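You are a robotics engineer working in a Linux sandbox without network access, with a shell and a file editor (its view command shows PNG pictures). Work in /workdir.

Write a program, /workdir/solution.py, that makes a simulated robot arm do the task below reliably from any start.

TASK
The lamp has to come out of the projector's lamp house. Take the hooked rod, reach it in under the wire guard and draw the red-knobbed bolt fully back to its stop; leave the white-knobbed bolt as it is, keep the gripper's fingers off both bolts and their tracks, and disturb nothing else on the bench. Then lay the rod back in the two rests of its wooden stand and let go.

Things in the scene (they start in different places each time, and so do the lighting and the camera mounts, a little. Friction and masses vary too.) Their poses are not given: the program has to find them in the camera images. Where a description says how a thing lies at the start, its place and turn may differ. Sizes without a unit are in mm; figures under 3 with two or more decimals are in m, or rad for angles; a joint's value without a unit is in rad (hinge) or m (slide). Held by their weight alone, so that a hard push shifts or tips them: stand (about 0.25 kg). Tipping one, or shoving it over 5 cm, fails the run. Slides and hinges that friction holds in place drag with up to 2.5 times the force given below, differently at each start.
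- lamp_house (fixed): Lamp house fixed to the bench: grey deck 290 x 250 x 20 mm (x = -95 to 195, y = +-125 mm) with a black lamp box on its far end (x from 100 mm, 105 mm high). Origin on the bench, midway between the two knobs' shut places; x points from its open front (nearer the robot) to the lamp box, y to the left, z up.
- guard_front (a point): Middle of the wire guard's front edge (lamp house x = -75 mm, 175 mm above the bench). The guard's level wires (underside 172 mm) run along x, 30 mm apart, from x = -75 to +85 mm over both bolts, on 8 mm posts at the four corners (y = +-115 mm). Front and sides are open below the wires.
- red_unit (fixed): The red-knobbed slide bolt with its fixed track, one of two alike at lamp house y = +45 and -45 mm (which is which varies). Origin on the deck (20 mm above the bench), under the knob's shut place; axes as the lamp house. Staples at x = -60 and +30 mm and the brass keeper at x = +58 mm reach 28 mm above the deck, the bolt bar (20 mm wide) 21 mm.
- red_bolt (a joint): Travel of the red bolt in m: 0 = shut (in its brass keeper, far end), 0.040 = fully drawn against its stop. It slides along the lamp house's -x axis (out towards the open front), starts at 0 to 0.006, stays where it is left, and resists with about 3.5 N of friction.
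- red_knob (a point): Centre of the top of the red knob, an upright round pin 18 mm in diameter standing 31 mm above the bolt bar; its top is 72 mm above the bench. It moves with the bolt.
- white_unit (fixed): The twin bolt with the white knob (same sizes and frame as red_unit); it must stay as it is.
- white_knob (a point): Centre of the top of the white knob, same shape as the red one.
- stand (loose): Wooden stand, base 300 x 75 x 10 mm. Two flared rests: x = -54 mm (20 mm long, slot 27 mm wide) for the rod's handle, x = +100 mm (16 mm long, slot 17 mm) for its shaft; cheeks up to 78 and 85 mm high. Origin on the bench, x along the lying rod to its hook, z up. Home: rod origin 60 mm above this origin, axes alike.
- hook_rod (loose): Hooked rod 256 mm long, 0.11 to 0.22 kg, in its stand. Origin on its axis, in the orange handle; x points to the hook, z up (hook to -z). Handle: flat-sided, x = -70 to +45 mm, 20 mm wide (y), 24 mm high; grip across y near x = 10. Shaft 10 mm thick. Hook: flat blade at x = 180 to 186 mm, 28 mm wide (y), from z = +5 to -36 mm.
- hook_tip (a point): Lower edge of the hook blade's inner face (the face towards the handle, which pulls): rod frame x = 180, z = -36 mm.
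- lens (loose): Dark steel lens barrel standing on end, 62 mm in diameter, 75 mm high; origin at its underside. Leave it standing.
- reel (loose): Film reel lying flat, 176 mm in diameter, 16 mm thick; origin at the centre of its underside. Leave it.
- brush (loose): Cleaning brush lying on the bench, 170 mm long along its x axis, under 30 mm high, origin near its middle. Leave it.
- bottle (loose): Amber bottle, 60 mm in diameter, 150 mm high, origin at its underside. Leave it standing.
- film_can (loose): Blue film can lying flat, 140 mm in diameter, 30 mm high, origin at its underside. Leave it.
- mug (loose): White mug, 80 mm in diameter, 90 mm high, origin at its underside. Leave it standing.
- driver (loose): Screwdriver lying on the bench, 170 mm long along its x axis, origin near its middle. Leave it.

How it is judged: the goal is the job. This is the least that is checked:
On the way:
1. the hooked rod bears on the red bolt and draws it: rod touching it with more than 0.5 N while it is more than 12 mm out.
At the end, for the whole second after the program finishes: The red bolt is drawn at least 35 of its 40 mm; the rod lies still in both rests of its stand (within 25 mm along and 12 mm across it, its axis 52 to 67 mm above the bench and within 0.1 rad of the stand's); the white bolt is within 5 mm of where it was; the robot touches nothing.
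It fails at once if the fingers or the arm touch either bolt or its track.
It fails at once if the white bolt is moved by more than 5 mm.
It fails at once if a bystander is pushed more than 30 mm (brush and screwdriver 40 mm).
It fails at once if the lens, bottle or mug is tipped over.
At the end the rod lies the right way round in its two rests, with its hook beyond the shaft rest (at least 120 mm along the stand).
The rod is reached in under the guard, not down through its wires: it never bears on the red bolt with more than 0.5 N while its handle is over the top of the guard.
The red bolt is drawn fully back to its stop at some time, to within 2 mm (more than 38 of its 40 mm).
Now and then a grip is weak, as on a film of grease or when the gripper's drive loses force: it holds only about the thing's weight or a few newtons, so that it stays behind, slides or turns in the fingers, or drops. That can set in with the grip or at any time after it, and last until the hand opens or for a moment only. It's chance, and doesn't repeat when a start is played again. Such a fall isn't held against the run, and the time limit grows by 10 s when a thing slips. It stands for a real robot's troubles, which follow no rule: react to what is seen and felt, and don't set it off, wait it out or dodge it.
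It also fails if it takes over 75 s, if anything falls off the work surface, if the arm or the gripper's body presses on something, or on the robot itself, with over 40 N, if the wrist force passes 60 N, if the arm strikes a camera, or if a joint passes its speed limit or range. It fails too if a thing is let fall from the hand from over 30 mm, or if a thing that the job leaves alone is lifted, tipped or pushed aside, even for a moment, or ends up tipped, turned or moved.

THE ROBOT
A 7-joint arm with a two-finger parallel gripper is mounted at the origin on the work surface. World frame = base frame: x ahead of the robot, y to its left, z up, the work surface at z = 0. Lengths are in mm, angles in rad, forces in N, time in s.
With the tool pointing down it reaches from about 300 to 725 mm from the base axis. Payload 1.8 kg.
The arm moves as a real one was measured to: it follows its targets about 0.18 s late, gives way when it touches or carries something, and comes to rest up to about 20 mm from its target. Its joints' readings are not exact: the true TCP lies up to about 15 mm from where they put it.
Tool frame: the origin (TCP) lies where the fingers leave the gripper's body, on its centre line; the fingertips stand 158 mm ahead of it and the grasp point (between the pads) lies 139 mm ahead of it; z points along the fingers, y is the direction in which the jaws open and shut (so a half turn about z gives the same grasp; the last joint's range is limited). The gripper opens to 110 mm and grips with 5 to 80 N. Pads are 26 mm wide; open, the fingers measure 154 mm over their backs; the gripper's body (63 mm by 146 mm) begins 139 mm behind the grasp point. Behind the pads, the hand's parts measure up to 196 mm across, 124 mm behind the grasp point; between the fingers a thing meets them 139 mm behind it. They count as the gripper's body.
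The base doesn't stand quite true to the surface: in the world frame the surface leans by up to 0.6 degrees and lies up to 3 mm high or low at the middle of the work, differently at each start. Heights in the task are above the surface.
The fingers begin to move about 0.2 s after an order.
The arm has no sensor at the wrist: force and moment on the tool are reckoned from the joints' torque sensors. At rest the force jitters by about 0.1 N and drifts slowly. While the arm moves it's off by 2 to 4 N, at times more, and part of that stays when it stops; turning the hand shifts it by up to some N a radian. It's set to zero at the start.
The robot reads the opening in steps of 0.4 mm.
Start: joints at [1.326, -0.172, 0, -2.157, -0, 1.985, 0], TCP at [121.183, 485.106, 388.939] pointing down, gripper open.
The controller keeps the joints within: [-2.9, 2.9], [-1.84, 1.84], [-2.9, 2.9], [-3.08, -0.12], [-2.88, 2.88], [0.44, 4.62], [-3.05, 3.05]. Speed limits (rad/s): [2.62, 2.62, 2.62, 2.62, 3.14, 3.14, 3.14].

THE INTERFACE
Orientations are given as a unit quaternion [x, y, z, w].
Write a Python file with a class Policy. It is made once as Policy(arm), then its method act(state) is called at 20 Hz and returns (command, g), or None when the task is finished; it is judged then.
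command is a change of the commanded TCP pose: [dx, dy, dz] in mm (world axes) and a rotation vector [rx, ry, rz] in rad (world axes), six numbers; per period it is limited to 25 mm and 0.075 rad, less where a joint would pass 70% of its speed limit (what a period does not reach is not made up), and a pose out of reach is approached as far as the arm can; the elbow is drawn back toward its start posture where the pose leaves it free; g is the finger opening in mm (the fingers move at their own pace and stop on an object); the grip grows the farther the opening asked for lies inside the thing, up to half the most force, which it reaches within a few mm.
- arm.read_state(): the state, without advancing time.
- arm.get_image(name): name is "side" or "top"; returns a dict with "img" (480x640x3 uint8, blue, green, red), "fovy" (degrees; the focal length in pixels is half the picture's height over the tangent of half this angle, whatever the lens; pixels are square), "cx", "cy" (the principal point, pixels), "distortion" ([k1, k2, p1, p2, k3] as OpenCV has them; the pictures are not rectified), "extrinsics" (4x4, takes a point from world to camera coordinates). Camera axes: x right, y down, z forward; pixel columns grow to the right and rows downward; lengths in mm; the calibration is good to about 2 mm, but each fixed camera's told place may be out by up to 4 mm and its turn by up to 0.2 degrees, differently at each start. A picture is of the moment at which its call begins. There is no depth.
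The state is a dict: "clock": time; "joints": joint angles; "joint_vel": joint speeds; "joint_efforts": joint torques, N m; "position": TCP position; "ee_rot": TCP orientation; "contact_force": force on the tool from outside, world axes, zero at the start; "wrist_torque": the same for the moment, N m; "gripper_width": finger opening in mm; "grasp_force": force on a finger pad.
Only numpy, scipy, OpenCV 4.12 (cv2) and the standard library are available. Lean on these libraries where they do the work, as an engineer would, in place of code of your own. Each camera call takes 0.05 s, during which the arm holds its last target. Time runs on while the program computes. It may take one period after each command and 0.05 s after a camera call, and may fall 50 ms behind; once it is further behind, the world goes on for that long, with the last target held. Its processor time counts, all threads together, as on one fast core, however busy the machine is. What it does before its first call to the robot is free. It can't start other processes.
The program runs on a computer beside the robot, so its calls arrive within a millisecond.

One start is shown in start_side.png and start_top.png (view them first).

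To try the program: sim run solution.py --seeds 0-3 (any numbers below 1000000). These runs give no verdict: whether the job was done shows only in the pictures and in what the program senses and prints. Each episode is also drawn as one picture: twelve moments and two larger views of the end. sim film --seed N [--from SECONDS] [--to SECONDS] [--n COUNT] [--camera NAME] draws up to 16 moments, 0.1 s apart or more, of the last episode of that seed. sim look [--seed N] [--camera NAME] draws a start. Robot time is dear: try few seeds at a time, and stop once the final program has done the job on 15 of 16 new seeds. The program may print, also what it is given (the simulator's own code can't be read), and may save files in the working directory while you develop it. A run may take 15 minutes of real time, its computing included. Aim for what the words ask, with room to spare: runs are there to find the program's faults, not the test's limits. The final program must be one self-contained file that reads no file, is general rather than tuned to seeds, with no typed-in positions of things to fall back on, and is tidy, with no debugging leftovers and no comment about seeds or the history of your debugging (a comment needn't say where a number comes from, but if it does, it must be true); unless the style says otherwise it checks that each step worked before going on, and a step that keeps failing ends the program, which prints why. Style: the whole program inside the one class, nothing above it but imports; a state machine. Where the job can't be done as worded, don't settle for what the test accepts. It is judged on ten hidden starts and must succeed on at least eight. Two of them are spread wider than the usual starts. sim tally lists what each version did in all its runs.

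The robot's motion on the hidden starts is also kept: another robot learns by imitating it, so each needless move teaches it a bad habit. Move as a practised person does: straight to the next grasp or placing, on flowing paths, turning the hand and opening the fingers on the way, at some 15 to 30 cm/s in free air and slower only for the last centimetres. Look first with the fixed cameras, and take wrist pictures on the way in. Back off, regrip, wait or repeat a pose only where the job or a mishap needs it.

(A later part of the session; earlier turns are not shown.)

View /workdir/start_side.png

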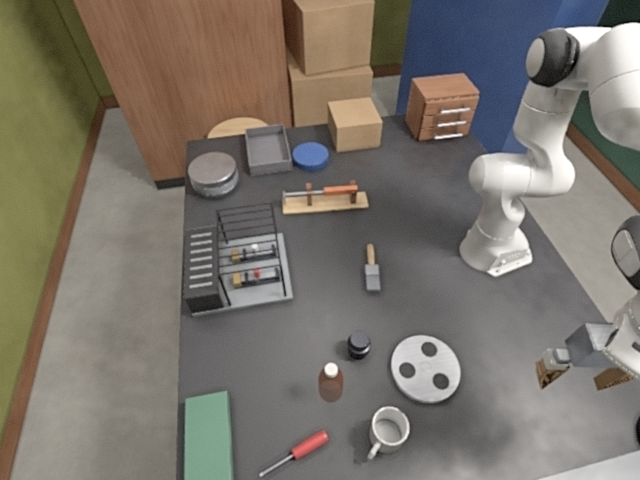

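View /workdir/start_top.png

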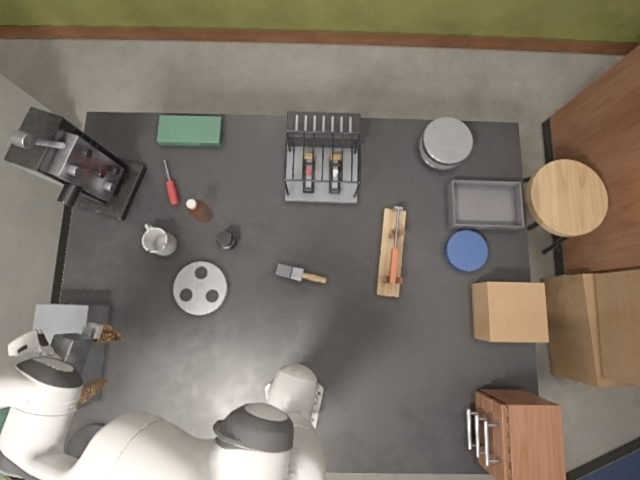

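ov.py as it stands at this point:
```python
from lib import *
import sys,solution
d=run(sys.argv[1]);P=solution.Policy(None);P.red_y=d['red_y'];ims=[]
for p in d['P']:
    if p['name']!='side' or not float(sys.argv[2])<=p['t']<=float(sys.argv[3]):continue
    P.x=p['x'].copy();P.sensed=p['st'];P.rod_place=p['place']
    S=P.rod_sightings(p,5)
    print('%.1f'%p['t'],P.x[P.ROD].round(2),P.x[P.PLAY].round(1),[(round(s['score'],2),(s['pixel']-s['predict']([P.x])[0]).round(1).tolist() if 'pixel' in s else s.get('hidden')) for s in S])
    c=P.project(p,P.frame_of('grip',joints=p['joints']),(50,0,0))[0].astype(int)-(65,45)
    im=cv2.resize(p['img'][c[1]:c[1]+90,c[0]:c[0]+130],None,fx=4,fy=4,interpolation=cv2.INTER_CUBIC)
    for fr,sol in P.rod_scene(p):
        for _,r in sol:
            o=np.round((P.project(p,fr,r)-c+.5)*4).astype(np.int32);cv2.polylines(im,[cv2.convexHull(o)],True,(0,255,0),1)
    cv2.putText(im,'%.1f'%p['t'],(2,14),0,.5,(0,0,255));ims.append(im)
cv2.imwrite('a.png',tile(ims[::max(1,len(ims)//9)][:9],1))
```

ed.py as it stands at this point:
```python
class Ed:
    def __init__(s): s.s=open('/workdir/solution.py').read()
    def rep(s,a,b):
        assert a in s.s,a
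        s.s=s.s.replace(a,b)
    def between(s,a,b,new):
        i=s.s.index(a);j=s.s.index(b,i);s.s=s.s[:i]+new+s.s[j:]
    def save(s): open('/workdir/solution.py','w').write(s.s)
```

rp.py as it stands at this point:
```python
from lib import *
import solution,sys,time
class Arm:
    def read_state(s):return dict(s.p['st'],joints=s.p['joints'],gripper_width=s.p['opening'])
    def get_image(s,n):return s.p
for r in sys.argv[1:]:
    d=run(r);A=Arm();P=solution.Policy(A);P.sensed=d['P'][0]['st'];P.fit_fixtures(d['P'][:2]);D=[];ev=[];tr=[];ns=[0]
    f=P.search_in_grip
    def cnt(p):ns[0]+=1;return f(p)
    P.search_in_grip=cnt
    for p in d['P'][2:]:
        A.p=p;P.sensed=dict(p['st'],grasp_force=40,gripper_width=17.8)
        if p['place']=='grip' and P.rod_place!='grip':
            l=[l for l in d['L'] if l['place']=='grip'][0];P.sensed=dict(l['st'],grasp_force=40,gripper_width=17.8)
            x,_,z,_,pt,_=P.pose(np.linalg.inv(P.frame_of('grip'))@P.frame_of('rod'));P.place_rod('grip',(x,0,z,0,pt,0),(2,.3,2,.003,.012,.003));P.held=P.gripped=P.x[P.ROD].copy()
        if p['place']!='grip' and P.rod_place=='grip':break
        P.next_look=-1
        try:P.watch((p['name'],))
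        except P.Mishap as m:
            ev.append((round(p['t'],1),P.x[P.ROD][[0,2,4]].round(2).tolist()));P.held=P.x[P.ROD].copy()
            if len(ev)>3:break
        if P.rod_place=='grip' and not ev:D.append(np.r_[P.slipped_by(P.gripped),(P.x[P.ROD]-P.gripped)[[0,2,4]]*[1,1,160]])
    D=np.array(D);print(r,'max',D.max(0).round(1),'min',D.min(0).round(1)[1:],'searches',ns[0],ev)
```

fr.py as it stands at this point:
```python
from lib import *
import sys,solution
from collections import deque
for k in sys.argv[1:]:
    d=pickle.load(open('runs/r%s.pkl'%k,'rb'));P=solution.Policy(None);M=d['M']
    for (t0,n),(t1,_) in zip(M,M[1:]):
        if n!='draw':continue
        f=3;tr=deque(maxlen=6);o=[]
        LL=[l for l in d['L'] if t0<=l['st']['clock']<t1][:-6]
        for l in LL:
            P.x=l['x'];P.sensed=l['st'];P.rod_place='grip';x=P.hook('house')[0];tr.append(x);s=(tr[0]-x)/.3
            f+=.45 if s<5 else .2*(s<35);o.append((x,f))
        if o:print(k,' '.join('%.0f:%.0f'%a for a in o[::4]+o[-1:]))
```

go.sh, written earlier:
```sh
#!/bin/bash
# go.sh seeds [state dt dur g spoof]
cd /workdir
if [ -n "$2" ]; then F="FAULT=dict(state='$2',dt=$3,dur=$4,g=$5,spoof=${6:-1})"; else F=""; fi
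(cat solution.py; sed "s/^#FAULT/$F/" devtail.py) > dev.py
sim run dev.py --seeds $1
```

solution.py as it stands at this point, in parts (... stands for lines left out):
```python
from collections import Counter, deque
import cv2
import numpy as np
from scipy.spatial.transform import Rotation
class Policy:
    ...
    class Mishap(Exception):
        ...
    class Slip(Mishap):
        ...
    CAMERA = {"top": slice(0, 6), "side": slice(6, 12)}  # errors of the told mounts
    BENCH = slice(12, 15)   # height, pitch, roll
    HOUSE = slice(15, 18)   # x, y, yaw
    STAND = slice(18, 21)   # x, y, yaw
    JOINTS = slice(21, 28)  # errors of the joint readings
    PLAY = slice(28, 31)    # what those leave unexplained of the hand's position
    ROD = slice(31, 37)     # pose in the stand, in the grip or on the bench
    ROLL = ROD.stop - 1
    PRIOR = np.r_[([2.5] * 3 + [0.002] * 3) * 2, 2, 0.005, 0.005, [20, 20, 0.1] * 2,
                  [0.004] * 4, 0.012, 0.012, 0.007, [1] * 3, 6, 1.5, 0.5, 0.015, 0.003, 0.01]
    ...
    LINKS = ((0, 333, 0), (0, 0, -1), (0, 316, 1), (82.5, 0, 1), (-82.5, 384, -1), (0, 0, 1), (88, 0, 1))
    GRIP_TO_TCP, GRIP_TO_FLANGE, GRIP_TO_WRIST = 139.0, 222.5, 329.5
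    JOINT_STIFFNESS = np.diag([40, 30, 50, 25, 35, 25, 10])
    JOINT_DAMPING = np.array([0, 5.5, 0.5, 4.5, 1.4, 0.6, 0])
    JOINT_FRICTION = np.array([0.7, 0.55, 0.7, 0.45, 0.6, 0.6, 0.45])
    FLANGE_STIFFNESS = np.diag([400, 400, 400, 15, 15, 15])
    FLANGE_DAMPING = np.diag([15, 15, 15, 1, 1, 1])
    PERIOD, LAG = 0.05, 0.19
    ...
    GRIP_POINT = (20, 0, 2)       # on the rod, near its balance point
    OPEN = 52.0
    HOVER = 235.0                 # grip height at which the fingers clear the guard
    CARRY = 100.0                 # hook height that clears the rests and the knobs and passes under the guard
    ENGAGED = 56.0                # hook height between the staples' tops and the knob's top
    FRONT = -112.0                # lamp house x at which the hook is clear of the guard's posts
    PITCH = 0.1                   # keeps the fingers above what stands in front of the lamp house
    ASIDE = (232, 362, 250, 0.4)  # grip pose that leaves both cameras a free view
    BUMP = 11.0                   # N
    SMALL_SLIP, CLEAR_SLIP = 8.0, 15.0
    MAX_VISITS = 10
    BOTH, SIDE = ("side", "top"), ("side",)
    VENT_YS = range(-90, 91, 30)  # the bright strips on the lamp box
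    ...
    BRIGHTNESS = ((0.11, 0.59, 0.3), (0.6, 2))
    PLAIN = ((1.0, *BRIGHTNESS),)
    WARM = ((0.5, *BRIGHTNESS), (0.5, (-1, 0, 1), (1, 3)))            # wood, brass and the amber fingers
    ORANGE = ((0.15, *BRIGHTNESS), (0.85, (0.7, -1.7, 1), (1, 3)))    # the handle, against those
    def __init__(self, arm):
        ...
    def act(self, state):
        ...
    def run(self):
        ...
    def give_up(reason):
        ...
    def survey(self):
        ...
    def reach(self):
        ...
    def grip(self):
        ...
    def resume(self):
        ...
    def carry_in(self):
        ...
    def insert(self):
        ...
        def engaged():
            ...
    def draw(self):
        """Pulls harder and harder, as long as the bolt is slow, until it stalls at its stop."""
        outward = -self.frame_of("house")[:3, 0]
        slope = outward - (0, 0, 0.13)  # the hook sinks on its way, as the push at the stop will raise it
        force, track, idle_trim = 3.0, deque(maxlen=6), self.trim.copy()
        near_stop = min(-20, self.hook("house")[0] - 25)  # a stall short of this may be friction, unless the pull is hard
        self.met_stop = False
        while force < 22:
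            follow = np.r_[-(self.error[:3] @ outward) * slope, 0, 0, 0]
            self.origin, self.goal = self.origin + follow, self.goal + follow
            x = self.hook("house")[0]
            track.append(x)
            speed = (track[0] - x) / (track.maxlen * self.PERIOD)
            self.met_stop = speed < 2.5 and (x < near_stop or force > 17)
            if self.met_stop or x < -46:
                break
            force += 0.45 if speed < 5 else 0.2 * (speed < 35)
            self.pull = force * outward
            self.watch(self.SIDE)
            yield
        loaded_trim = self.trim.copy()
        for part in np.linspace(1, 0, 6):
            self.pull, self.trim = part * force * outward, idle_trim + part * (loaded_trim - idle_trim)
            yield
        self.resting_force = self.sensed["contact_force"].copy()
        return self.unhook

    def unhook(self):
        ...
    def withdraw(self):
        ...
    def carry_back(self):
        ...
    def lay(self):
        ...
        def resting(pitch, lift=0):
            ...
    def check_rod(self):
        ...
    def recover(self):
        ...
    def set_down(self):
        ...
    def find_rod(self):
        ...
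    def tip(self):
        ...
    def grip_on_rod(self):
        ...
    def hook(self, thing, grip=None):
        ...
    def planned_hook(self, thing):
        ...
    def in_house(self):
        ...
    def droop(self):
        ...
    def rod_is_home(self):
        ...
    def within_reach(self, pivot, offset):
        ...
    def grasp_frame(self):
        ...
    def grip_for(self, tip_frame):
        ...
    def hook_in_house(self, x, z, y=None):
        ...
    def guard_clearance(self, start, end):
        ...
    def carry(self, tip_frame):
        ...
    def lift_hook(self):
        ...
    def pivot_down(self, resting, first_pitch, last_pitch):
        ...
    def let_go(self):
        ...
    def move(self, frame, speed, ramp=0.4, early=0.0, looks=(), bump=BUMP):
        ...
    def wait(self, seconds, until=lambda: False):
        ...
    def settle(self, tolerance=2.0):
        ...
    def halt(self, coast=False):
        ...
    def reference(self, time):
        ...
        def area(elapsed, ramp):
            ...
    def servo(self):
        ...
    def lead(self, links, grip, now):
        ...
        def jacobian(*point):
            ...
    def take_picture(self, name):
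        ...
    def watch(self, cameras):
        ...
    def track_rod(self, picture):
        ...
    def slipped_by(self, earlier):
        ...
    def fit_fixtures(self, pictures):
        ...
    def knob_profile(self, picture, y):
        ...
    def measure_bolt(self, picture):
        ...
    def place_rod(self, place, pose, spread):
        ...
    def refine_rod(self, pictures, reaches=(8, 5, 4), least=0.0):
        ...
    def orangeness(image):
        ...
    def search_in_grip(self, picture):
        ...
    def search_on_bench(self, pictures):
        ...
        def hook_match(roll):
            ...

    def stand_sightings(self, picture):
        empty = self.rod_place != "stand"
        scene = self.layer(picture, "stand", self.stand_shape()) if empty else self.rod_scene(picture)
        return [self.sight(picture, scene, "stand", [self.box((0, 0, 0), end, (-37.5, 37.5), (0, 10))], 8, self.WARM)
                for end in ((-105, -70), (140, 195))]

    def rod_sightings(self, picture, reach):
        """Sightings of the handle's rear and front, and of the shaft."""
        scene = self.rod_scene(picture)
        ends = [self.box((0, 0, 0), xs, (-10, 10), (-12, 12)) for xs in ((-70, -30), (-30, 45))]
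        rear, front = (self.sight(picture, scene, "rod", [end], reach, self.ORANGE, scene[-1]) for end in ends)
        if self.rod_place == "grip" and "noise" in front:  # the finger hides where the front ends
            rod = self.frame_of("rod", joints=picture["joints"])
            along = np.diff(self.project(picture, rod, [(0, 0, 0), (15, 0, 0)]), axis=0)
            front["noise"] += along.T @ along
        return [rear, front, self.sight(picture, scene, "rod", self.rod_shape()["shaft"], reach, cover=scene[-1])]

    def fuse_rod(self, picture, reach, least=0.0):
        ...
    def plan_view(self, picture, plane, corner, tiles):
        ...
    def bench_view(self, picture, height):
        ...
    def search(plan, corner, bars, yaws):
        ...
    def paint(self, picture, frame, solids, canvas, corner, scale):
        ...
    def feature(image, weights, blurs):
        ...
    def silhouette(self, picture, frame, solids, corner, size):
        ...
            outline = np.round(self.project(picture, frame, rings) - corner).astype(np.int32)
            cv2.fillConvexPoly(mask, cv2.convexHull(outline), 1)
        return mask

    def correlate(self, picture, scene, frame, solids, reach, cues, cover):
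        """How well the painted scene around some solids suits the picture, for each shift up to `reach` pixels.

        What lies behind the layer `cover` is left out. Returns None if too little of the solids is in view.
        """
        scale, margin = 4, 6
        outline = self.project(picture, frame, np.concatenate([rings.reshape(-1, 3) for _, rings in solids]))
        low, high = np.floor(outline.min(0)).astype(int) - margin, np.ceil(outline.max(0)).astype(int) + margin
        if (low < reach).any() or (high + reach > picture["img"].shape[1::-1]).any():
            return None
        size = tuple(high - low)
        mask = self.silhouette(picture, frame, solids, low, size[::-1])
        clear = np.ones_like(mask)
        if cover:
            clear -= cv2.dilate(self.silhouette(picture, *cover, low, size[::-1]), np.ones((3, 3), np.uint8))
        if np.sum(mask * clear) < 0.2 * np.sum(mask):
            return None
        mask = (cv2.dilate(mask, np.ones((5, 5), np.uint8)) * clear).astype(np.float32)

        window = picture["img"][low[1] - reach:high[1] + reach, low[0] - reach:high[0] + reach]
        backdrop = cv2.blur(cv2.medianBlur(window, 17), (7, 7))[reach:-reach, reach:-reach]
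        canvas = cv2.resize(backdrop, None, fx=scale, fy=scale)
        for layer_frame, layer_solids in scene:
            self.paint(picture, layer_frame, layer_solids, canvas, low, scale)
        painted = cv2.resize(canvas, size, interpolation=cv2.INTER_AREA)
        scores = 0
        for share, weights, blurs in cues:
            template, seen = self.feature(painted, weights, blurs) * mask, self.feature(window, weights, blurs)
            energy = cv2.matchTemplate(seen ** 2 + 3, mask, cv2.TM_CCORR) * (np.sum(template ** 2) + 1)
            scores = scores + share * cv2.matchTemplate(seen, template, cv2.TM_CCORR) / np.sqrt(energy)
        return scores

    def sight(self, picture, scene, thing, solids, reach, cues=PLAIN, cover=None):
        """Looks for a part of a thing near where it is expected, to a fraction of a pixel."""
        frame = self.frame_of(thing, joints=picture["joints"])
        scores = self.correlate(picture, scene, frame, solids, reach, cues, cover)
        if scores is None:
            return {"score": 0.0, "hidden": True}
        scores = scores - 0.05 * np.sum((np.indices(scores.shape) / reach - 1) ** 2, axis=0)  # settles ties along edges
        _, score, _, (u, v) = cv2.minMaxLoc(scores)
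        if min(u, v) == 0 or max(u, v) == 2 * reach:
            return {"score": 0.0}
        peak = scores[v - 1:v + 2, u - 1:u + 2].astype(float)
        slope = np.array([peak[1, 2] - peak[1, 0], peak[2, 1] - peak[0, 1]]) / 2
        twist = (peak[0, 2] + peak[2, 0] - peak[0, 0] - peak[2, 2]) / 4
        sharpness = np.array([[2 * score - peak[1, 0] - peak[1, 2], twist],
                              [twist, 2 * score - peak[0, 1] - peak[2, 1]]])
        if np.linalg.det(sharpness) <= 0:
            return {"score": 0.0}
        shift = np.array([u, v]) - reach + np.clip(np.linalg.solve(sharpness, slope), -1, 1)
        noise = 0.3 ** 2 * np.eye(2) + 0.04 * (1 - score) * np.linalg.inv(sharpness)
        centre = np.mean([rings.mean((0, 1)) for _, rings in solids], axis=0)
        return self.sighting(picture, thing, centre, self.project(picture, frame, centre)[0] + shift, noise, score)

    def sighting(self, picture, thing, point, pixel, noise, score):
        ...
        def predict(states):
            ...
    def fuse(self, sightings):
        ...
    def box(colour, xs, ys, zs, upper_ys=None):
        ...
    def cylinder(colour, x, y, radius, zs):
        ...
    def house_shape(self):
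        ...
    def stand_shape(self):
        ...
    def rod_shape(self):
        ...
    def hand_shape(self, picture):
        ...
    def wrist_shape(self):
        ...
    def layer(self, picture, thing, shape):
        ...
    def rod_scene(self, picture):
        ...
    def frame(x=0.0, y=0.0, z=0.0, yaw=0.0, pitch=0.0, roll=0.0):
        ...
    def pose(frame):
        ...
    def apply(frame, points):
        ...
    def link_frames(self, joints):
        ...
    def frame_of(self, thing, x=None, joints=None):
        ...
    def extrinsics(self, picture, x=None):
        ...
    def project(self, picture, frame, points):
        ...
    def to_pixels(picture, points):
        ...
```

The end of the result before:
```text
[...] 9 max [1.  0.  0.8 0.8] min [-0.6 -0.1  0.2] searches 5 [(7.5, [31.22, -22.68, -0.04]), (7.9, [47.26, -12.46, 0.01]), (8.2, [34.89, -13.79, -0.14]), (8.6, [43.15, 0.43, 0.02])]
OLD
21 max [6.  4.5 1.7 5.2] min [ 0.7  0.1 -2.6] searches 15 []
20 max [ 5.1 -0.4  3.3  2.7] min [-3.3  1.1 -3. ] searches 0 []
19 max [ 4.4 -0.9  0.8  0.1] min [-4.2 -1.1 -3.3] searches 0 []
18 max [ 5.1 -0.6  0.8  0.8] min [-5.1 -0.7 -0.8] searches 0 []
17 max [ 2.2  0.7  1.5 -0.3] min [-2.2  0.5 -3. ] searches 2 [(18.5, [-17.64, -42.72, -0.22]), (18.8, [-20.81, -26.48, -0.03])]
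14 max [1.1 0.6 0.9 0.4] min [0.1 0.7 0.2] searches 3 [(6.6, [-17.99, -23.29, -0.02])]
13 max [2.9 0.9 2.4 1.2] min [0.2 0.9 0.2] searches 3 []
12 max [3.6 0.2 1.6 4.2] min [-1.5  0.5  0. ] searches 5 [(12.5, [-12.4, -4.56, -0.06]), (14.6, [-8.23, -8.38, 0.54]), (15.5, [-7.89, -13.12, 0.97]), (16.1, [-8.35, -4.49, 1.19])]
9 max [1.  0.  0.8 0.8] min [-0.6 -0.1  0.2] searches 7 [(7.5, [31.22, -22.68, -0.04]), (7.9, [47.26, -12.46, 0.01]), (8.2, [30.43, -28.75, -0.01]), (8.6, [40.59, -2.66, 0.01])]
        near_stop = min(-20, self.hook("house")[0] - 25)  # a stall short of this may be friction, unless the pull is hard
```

```bash
cd /workdir && python3 ov.py 21 7 15.5
```

View /workdir/a.png

```text
7.2 [-19.85  -0.02  -0.32   0.     0.     0.  ] [-0.4 -0.4  0.1] [(0.74, [-0.3, -0.2]), (0.67, [-0.6, 0.2]), (0.79, [0.0, -0.2])]
7.5 [-19.74  -0.02  -0.32   0.     0.     0.  ] [-0.6 -0.5  0.2] [(0.66, [0.0, -0.2]), (0.65, [-0.2, 0.0]), (0.48, [0.1, -0.7])]
8.1 [-19.53  -0.03  -0.4    0.     0.     0.  ] [-0.8 -0.7  0.4] [(0.7, [-0.6, -0.3]), (0.72, [-1.3, -0.1]), (0.72, [-0.8, 0.1])]
8.7 [-19.44  -0.02  -0.63   0.     0.     0.  ] [-1.1 -1.1  0.6] [(0.71, [-1.0, -0.3]), (0.78, [-1.0, 0.2]), (0.58, [-0.8, 0.2])]
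8.9 [-19.21  -0.08  -0.68   0.     0.    -0.  ] [-0.8 -1.5  0.7] [(0.72, [-1.1, -0.3]), (0.71, [-0.5, 0.2]), (0.58, [-0.2, -0.1])]
9.2 [-18.78  -0.12  -0.63   0.     0.    -0.  ] [-0.6 -1.7  0.8] [(0.71, [-1.2, 0.5]), (0.72, [-0.3, 0.4]), (0.5, [1.7, -2.0])]
9.6 [-18.18  -0.15  -0.62   0.     0.    -0.  ] [-0.5 -1.8  0.8] [(0.78, [-0.1, -0.3]), (0.74, [-0.7, 0.7]), (0.19, [1.2, -2.7])]
9.8 [-16.66  -0.06  -0.88   0.    -0.02  -0.  ] [-0.6 -1.7  0.8] [(0.71, [-0.9, -0.1]), (0.69, [-0.0, 0.1]), (0.24, [0.5, -1.9])]
10.2 [-16.66  -0.06  -0.88   0.    -0.02  -0.  ] [-0.7 -1.7  0.8] [(0.77, [-0.9, -0.2]), (0.74, [-0.4, 0.3]), (0.3, [0.2, -0.7])]
10.4 [-16.66  -0.06  -0.88   0.    -0.02  -0.  ] [-0.7 -1.7  0.8] [(0.74, [-1.7, 1.1]), (0.76, [-0.3, 0.5]), (0.51, [0.1, 0.1])]
10.8 [-16.66  -0.06  -0.88   0.    -0.02  -0.  ] [-0.7 -1.7  0.8] [(0.73, [-1.1, 0.4]), (0.72, [-0.1, 0.3]), (0.5, [0.1, -0.2])]
11.1 [-16.66  -0.06  -0.88   0.    -0.02  -0.  ] [-0.7 -1.7  0.8] [(0.69, [-1.7, 0.9]), (0.73, [-0.5, 0.2]), (0.48, [-0.2, -0.2])]
11.3 [-16.66  -0.06  -0.88   0.    -0.02  -0.  ] [-0.8 -1.7  0.8] [(0.71, [-1.8, 1.1]), (0.77, [-0.5, 0.0]), (0.49, [-0.2, -0.3])]
11.7 [-16.66  -0.06  -0.88   0.    -0.02  -0.  ] [-0.8 -1.6  0.8] [(0.67, [-0.7, 0.4]), (0.78, [-0.2, 0.0]), (0.53, [-0.2, -0.4])]
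11.9 [-16.66  -0.06  -0.88   0.    -0.02  -0.  ] [-0.9 -1.6  0.8] [(0.74, [0.1, 0.0]), (0.76, [-0.5, 0.1]), (0.56, [0.2, -0.7])]
12.2 [-16.66  -0.06  -0.88   0.    -0.02  -0.  ] [-0.8 -1.7  0.8] [(0.68, [-0.0, 0.1]), (0.73, [-0.2, 0.2]), (0.61, [-0.1, -0.4])]
12.9 [-16.66  -0.06  -0.88   0.    -0.02  -0.  ] [-0.9 -1.7  0.8] [(0.69, [0.2, -0.4]), (0.75, [-0.5, 0.9]), (0.67, [0.3, -0.2])]
13.2 [-16.66  -0.06  -0.88   0.    -0.02  -0.  ] [-1.  -1.6  0.8] [(0.69, [0.1, -0.6]), (0.75, [-0.3, 0.4]), (0.59, [0.2, -0.1])]
13.6 [-16.66  -0.06  -0.88   0.    -0.02  -0.  ] [-1.1 -1.6  0.8] [(0.68, [-0.3, -1.1]), (0.77, [-0.2, 0.1]), (0.63, [0.1, -0.2])]
13.7 [-16.66  -0.06  -0.88   0.    -0.02  -0.  ] [-1.1 -1.6  0.8] [(0.71, [-0.3, -0.3]), (0.68, [-0.5, 0.5]), (0.69, [-0.1, 0.1])]
13.8 [-16.66  -0.06  -0.88   0.    -0.02  -0.  ] [-1.1 -1.6  0.8] [(0.66, [-0.3, -0.7]), (0.72, [-0.4, 0.4]), (0.63, [-0.0, 0.2])]
14.2 [-16.53  -0.09  -0.12   0.     0.    -0.  ] [-1.  -1.7  0.9] [(0.66, [-0.6, -0.8]), (0.71, [-0.4, 0.3]), (0.72, [-0.0, -0.1])]
14.4 [-16.54  -0.09  -0.1    0.     0.    -0.  ] [-1.  -1.6  0.8] [(0.79, [0.0, -0.3]), (0.66, [-1.0, 0.4]), (0.67, [0.1, -0.7])]
14.8 [-16.54  -0.09  -0.12   0.     0.    -0.  ] [-1.  -1.7  0.9] [(0.71, [0.2, 0.2]), (0.68, [0.0, 0.1]), (0.62, [0.2, -0.7])]
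15.1 [-16.64  -0.08  -0.29   0.    -0.    -0.  ] [-1.1 -1.7  0.9] [(0.66, [0.6, 0.5]), (0.69, [-0.1, 0.2]), (0.38, [-0.1, -0.3])]
```

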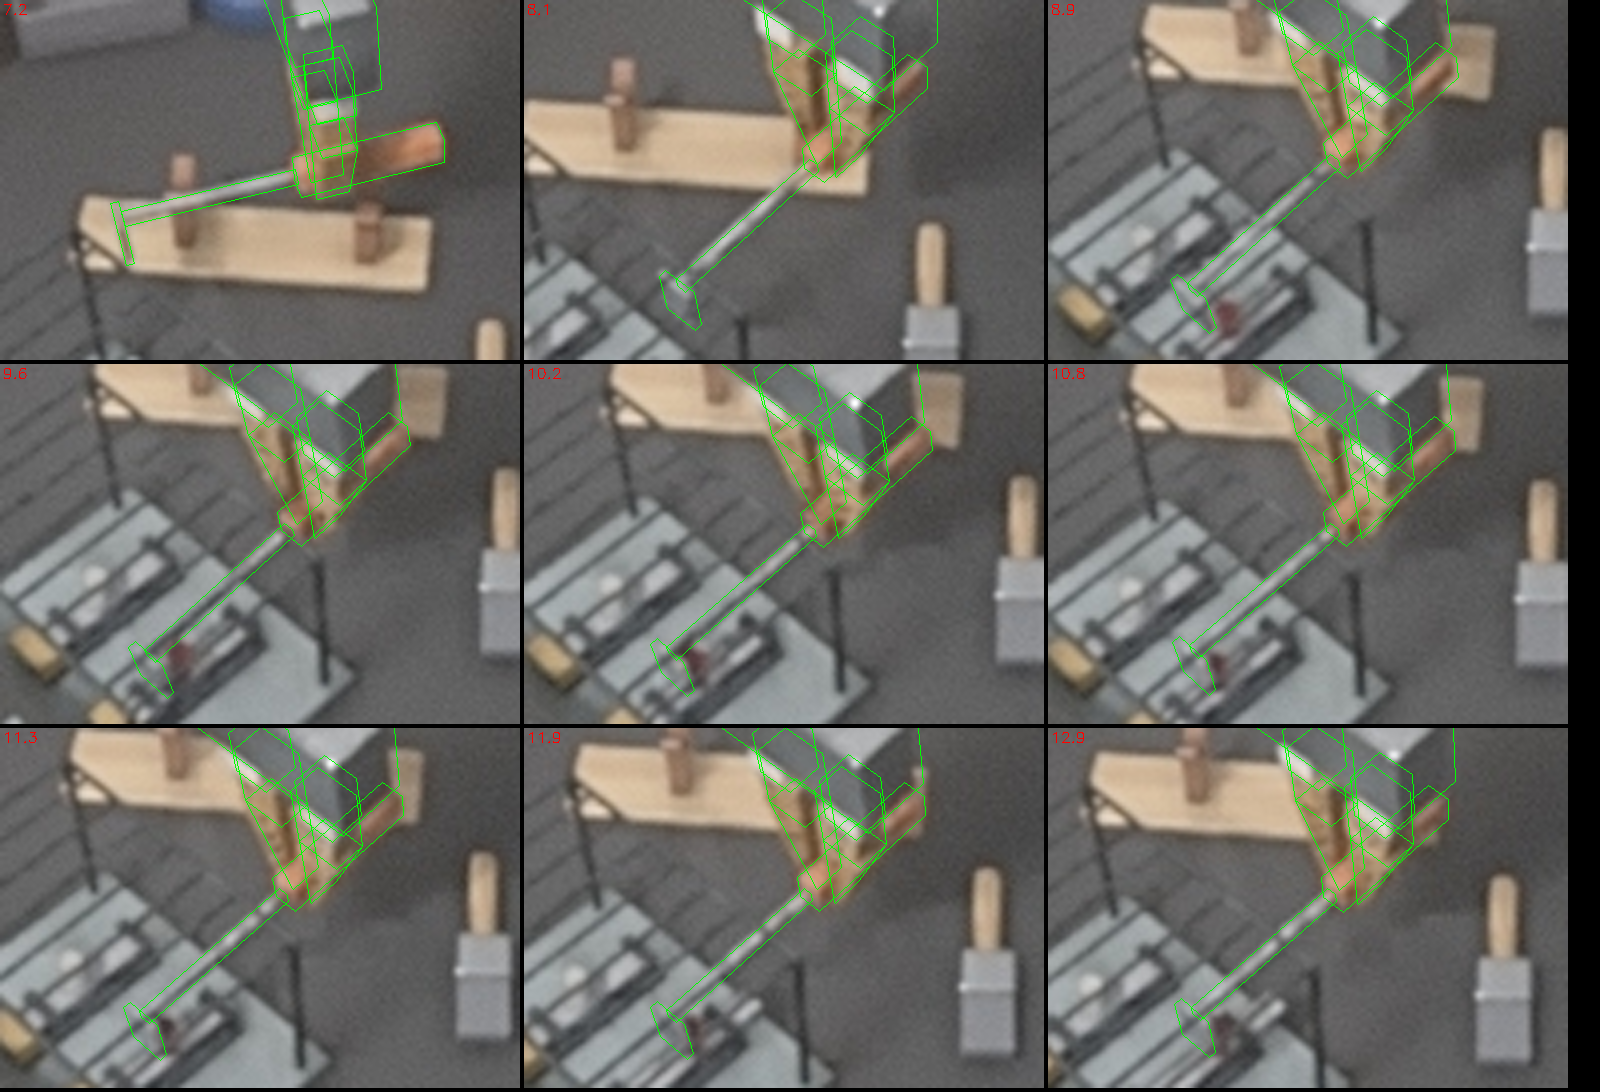

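```bash
cd /workdir && cat > e4.py <<'EOF'
from ed import *
e=Ed()
e.rep('''        What lies behind the layer `cover` is left out. Returns None if too little of the solids is in view.
''','''        What lies behind the layer `cover` is left out. Returns the scores, or None if too little of the solids is
        in view, and the share of them that is covered.
''')
e.rep('''picture["img"].shape[1::-1]).any():
            return None
''','''picture["img"].shape[1::-1]).any():
            return None, 1.0
''')
e.rep('''        if np.sum(mask * clear) < 0.2 * np.sum(mask):
            return None
''','''        covered = 1 - np.sum(mask * clear) / np.sum(mask)
        if covered > 0.8:
            return None, covered
''')
e.rep('''np.sqrt(energy)
        return scores
''','''np.sqrt(energy)
        return scores, covered
''')
e.rep('''        scores = self.correlate(''','''        scores, covered = self.correlate(''')
e.rep('''        return self.sighting(picture, thing, centre, self.project(picture, frame, centre)[0] + shift, noise, score)
''','''        pixel = self.project(picture, frame, centre)[0] + shift
        return dict(self.sighting(picture, thing, centre, pixel, noise, score), covered=covered)
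''')
e.between('''        if self.rod_place == "grip" and "noise" in front:''','''        return [rear, front,''','''        along = np.diff(self.project(picture, self.frame_of("rod", joints=picture["joints"]), [(0, 0, 0), (1, 0, 0)]).T)
        for end, least_doubt in ((rear, 0), (front, 15)):
            if self.rod_place == "grip" and "noise" in end:  # the hand may hide where the handle ends
                end["noise"] += max(least_doubt, 18 * end["covered"]) ** 2 * along @ along.T
''')
e.rep('''        near_stop = min(-20, self.hook("house")[0] - 25)  # a stall short of this may be friction, unless the pull is hard
''','''        near_stop = min(-20, self.hook("house")[0] - 25)  # short of this, only a hard pull tells a stop from friction
''')
e.save()
EOF
python3 e4.py; grep -n -A14 'def rod_sightings' solution.py; python3 rp.py 28 26 25 24 23 22 21 20 19 18 17 15 14 13 12 9 8 7 6 5 2>&1 | cut -c1-250;awk 'length>120' solution.py
```

```text
697:    def rod_sightings(self, picture, reach):
698-        """Sightings of the handle's rear and front, and of the shaft."""
699-        scene = self.rod_scene(picture)
700-        ends = [self.box((0, 0, 0), xs, (-10, 10), (-12, 12)) for xs in ((-70, -30), (-30, 45))]
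701-        rear, front = (self.sight(picture, scene, "rod", [end], reach, self.ORANGE, scene[-1]) for end in ends)
702-        along = np.diff(self.project(picture, self.frame_of("rod", joints=picture["joints"]), [(0, 0, 0), (1, 0, 0)]).T)
703-        for end, least_doubt in ((rear, 0), (front, 15)):
704-            if self.rod_place == "grip" and "noise" in end:  # the hand may hide where the handle ends
705-                end["noise"] += max(least_doubt, 18 * end["covered"]) ** 2 * along @ along.T
706-        return [rear, front, self.sight(picture, scene, "rod", self.rod_shape()["shaft"], reach, cover=scene[-1])]
707-
708-    def fuse_rod(self, picture, reach, least=0.0):
709-        """Looks for the rod near where it is expected; returns its mean match, or zero if it is not there.
710-
711-        The handle must match by at least `least`. The steel shaft's look depends on the light, so it counts only
28 max [3.7 1.8 3.4 1.9] min [-0.6  2.3 -3.4] searches 0 []
26 max [2.8 0.1 2.3 1.4] min [-1.6  1.  -2.1] searches 2 [(12.1, [-10.45, -9.36, -0.2])]
25 max [ 4.  -0.1  2.4  0.9] min [-4.   1.5 -3.9] searches 0 []
24 max [ 4.  -0.1  0.   1.3] min [-3.6 -1.  -3.8] searches 0 []
23 max [7.9 1.9 2.1 0.8] min [ -0.6  -0.7 -16.2] searches 0 []
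22 max [4.  3.9 1.8 0.4] min [ 0.5  1.  -3.9] searches 0 []
21 max [4.8 3.8 1.9 3. ] min [ 0.7  0.3 -2.2] searches 0 []
20 max [ 5.1 -0.4  3.3  2.7] min [-3.3  0.8 -2. ] searches 0 []
19 max [ 4.4 -0.9  0.8  0.1] min [-4.2 -1.1 -3.3] searches 0 []
18 max [ 5.1 -0.6  0.8  0.8] min [-5.1 -0.7 -0.8] searches 0 []
17 max [ 2.2  0.7  1.5 -0.3] min [-2.2  0.5 -3. ] searches 2 [(18.5, [-17.64, -42.73, -0.22]), (18.8, [-20.82, -26.47, -0.03])]
15 max [5.3 4.5 0.3 0.4] min [ 1.  -2.4 -3.1] searches 0 []
14 max [1.1 0.6 0.9 0.4] min [0.1 0.7 0.2] searches 3 [(6.6, [-17.99, -23.29, -0.02])]
13 max [2.9 0.9 2.4 1.2] min [0.2 0.9 0.2] searches 3 []
12 max [3.6 0.2 1.6 4.2] min [-1.5  0.5  0. ] searches 4 [(12.5, [-12.4, -4.55, -0.06]), (14.6, [-8.24, -8.34, 0.54]), (15.5, [-7.89, -13.12, 0.97]), (16.1, [-4.45, -10.74, 1.1])]
9 max [1.  0.  0.8 0.8] min [-0.6 -0.1  0.2] searches 5 [(7.5, [29.5, -22.7, -0.04]), (7.9, [47.26, -12.46, 0.01]), (8.2, [44.88, -13.79, -0.14]), (8.6, [38.37, 0.28, 0.02])]
8 max [4.1 3.7 2.9 2.9] min [-1.1  1.3 -5.7] searches 3 []
7 max [ 3.5 -0.1  1.5  0.4] min [-1.3 -1.  -6.2] searches 0 []
6 max [3.5 0.7 3.2 0.6] min [-0.5  1.8 -2. ] searches 0 []
5 max [1.8 1.6 1.  0.1] min [-0.1  0.4 -4.3] searches 0 []
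```

```bash
cd /workdir && sed -i 's/near_stop = min(-20,/near_stop = min(-24,/' solution.py && sed -n '/def draw/,/def withdraw/p' solution.py && ./go.sh 109 insert 0.8 0.2 19.2 0; python3 fr.py 29
```

```text
    def draw(self):
        """Pulls harder and harder, as long as the bolt is slow, until it stalls at its stop."""
        outward = -self.frame_of("house")[:3, 0]
        slope = outward - (0, 0, 0.13)  # the hook sinks on its way, as the push at the stop will raise it
        force, track, idle_trim = 3.0, deque(maxlen=6), self.trim.copy()
        near_stop = min(-24, self.hook("house")[0] - 25)  # short of this, only a hard pull tells a stop from friction
        self.met_stop = False
        while force < 22:
            follow = np.r_[-(self.error[:3] @ outward) * slope, 0, 0, 0]
            self.origin, self.goal = self.origin + follow, self.goal + follow
            x = self.hook("house")[0]
            track.append(x)
            speed = (track[0] - x) / (track.maxlen * self.PERIOD)
            self.met_stop = speed < 2.5 and (x < near_stop or force > 17)
            if self.met_stop or x < -46:
                break
            force += 0.45 if speed < 5 else 0.2 * (speed < 35)
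            self.pull = force * outward
            self.watch(self.SIDE)
            yield
        loaded_trim = self.trim.copy()
        for part in np.linspace(1, 0, 6):
            self.pull, self.trim = part * force * outward, idle_trim + part * (loaded_trim - idle_trim)
            yield
        self.resting_force = self.sensed["contact_force"].copy()
        return self.unhook

    def unhook(self):
        """Lifts the hook off the knob and looks how far the bolt has come."""
        yield from self.lift_hook()
        before = self.travel
        self.measure_bolt(self.take_picture("side"))
        self.drawn = self.met_stop and self.travel > 36
        if not self.drawn:
            print(f"The bolt, {self.travel:.0f} mm out, is not surely at its stop; hooking it again")
            if self.travel < before + 3:  # a rod on its side may have its hook on the other side
                self.likely_roll *= -1
                self.x[self.ROLL] *= -1
        return self.resume()

    def withdraw(self):
seed 109: ran (21.16 s, 0.11 s of it while the program computed)
  peaks (forces smoothed over 0.04 s; joint_speed as a share of its limit): {'wrist_N': 11.88, 'joint_speed': 0.26}
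  printed:
    the grip has lost its force (step 'insert', 9.2 s)
    0.0 survey > 0.0 reach > 5.2 grip > 5.6 carry_in > 8.1 insert > FAULT@8.9 > 9.2 recover[rod [-20.3  -0.1   0.6] [0.   0.01 0.  ] hook [-3.7 44.9 88.9] tr 0.7] > 9.5 insert > 10.5 draw[rod [-20.1  -0.1   0.7] [0.   0.01 0.  ] hook [16.3 44.3 57.9] tr 0.7] > 13.3 unhook[rod [-19.5  -0.2   0.8] [0.   0.01 0.  ] hook [-32.8  42.9  51.3] tr 0.7] > 14.2 withdraw > 14.8 carry_back > 16.5 lay > 18.9 check_rod[rod [ 0.  0. 60.] [0. 0. 0.] hook [-109.5 -388.3   83.7] tr 40.0]
    END 19.8 drawn True travel 40.0 stand [-0.62 -0.51 63.25  0.    0.01  0.  ] dq [  6.  -2.   3.  -5.  17. -12.  -7.] house [570.71 108.42   0.24] /workdir/runs/r29.pkl
seed 109 drawn, picture: /workdir/pics/film_58_109.png
1 run
29 16:3 12:5 7:6 7:7 4:8 -2:9 -7:10 -15:11 -25:11 -33:11 -33:12 -33:12
```

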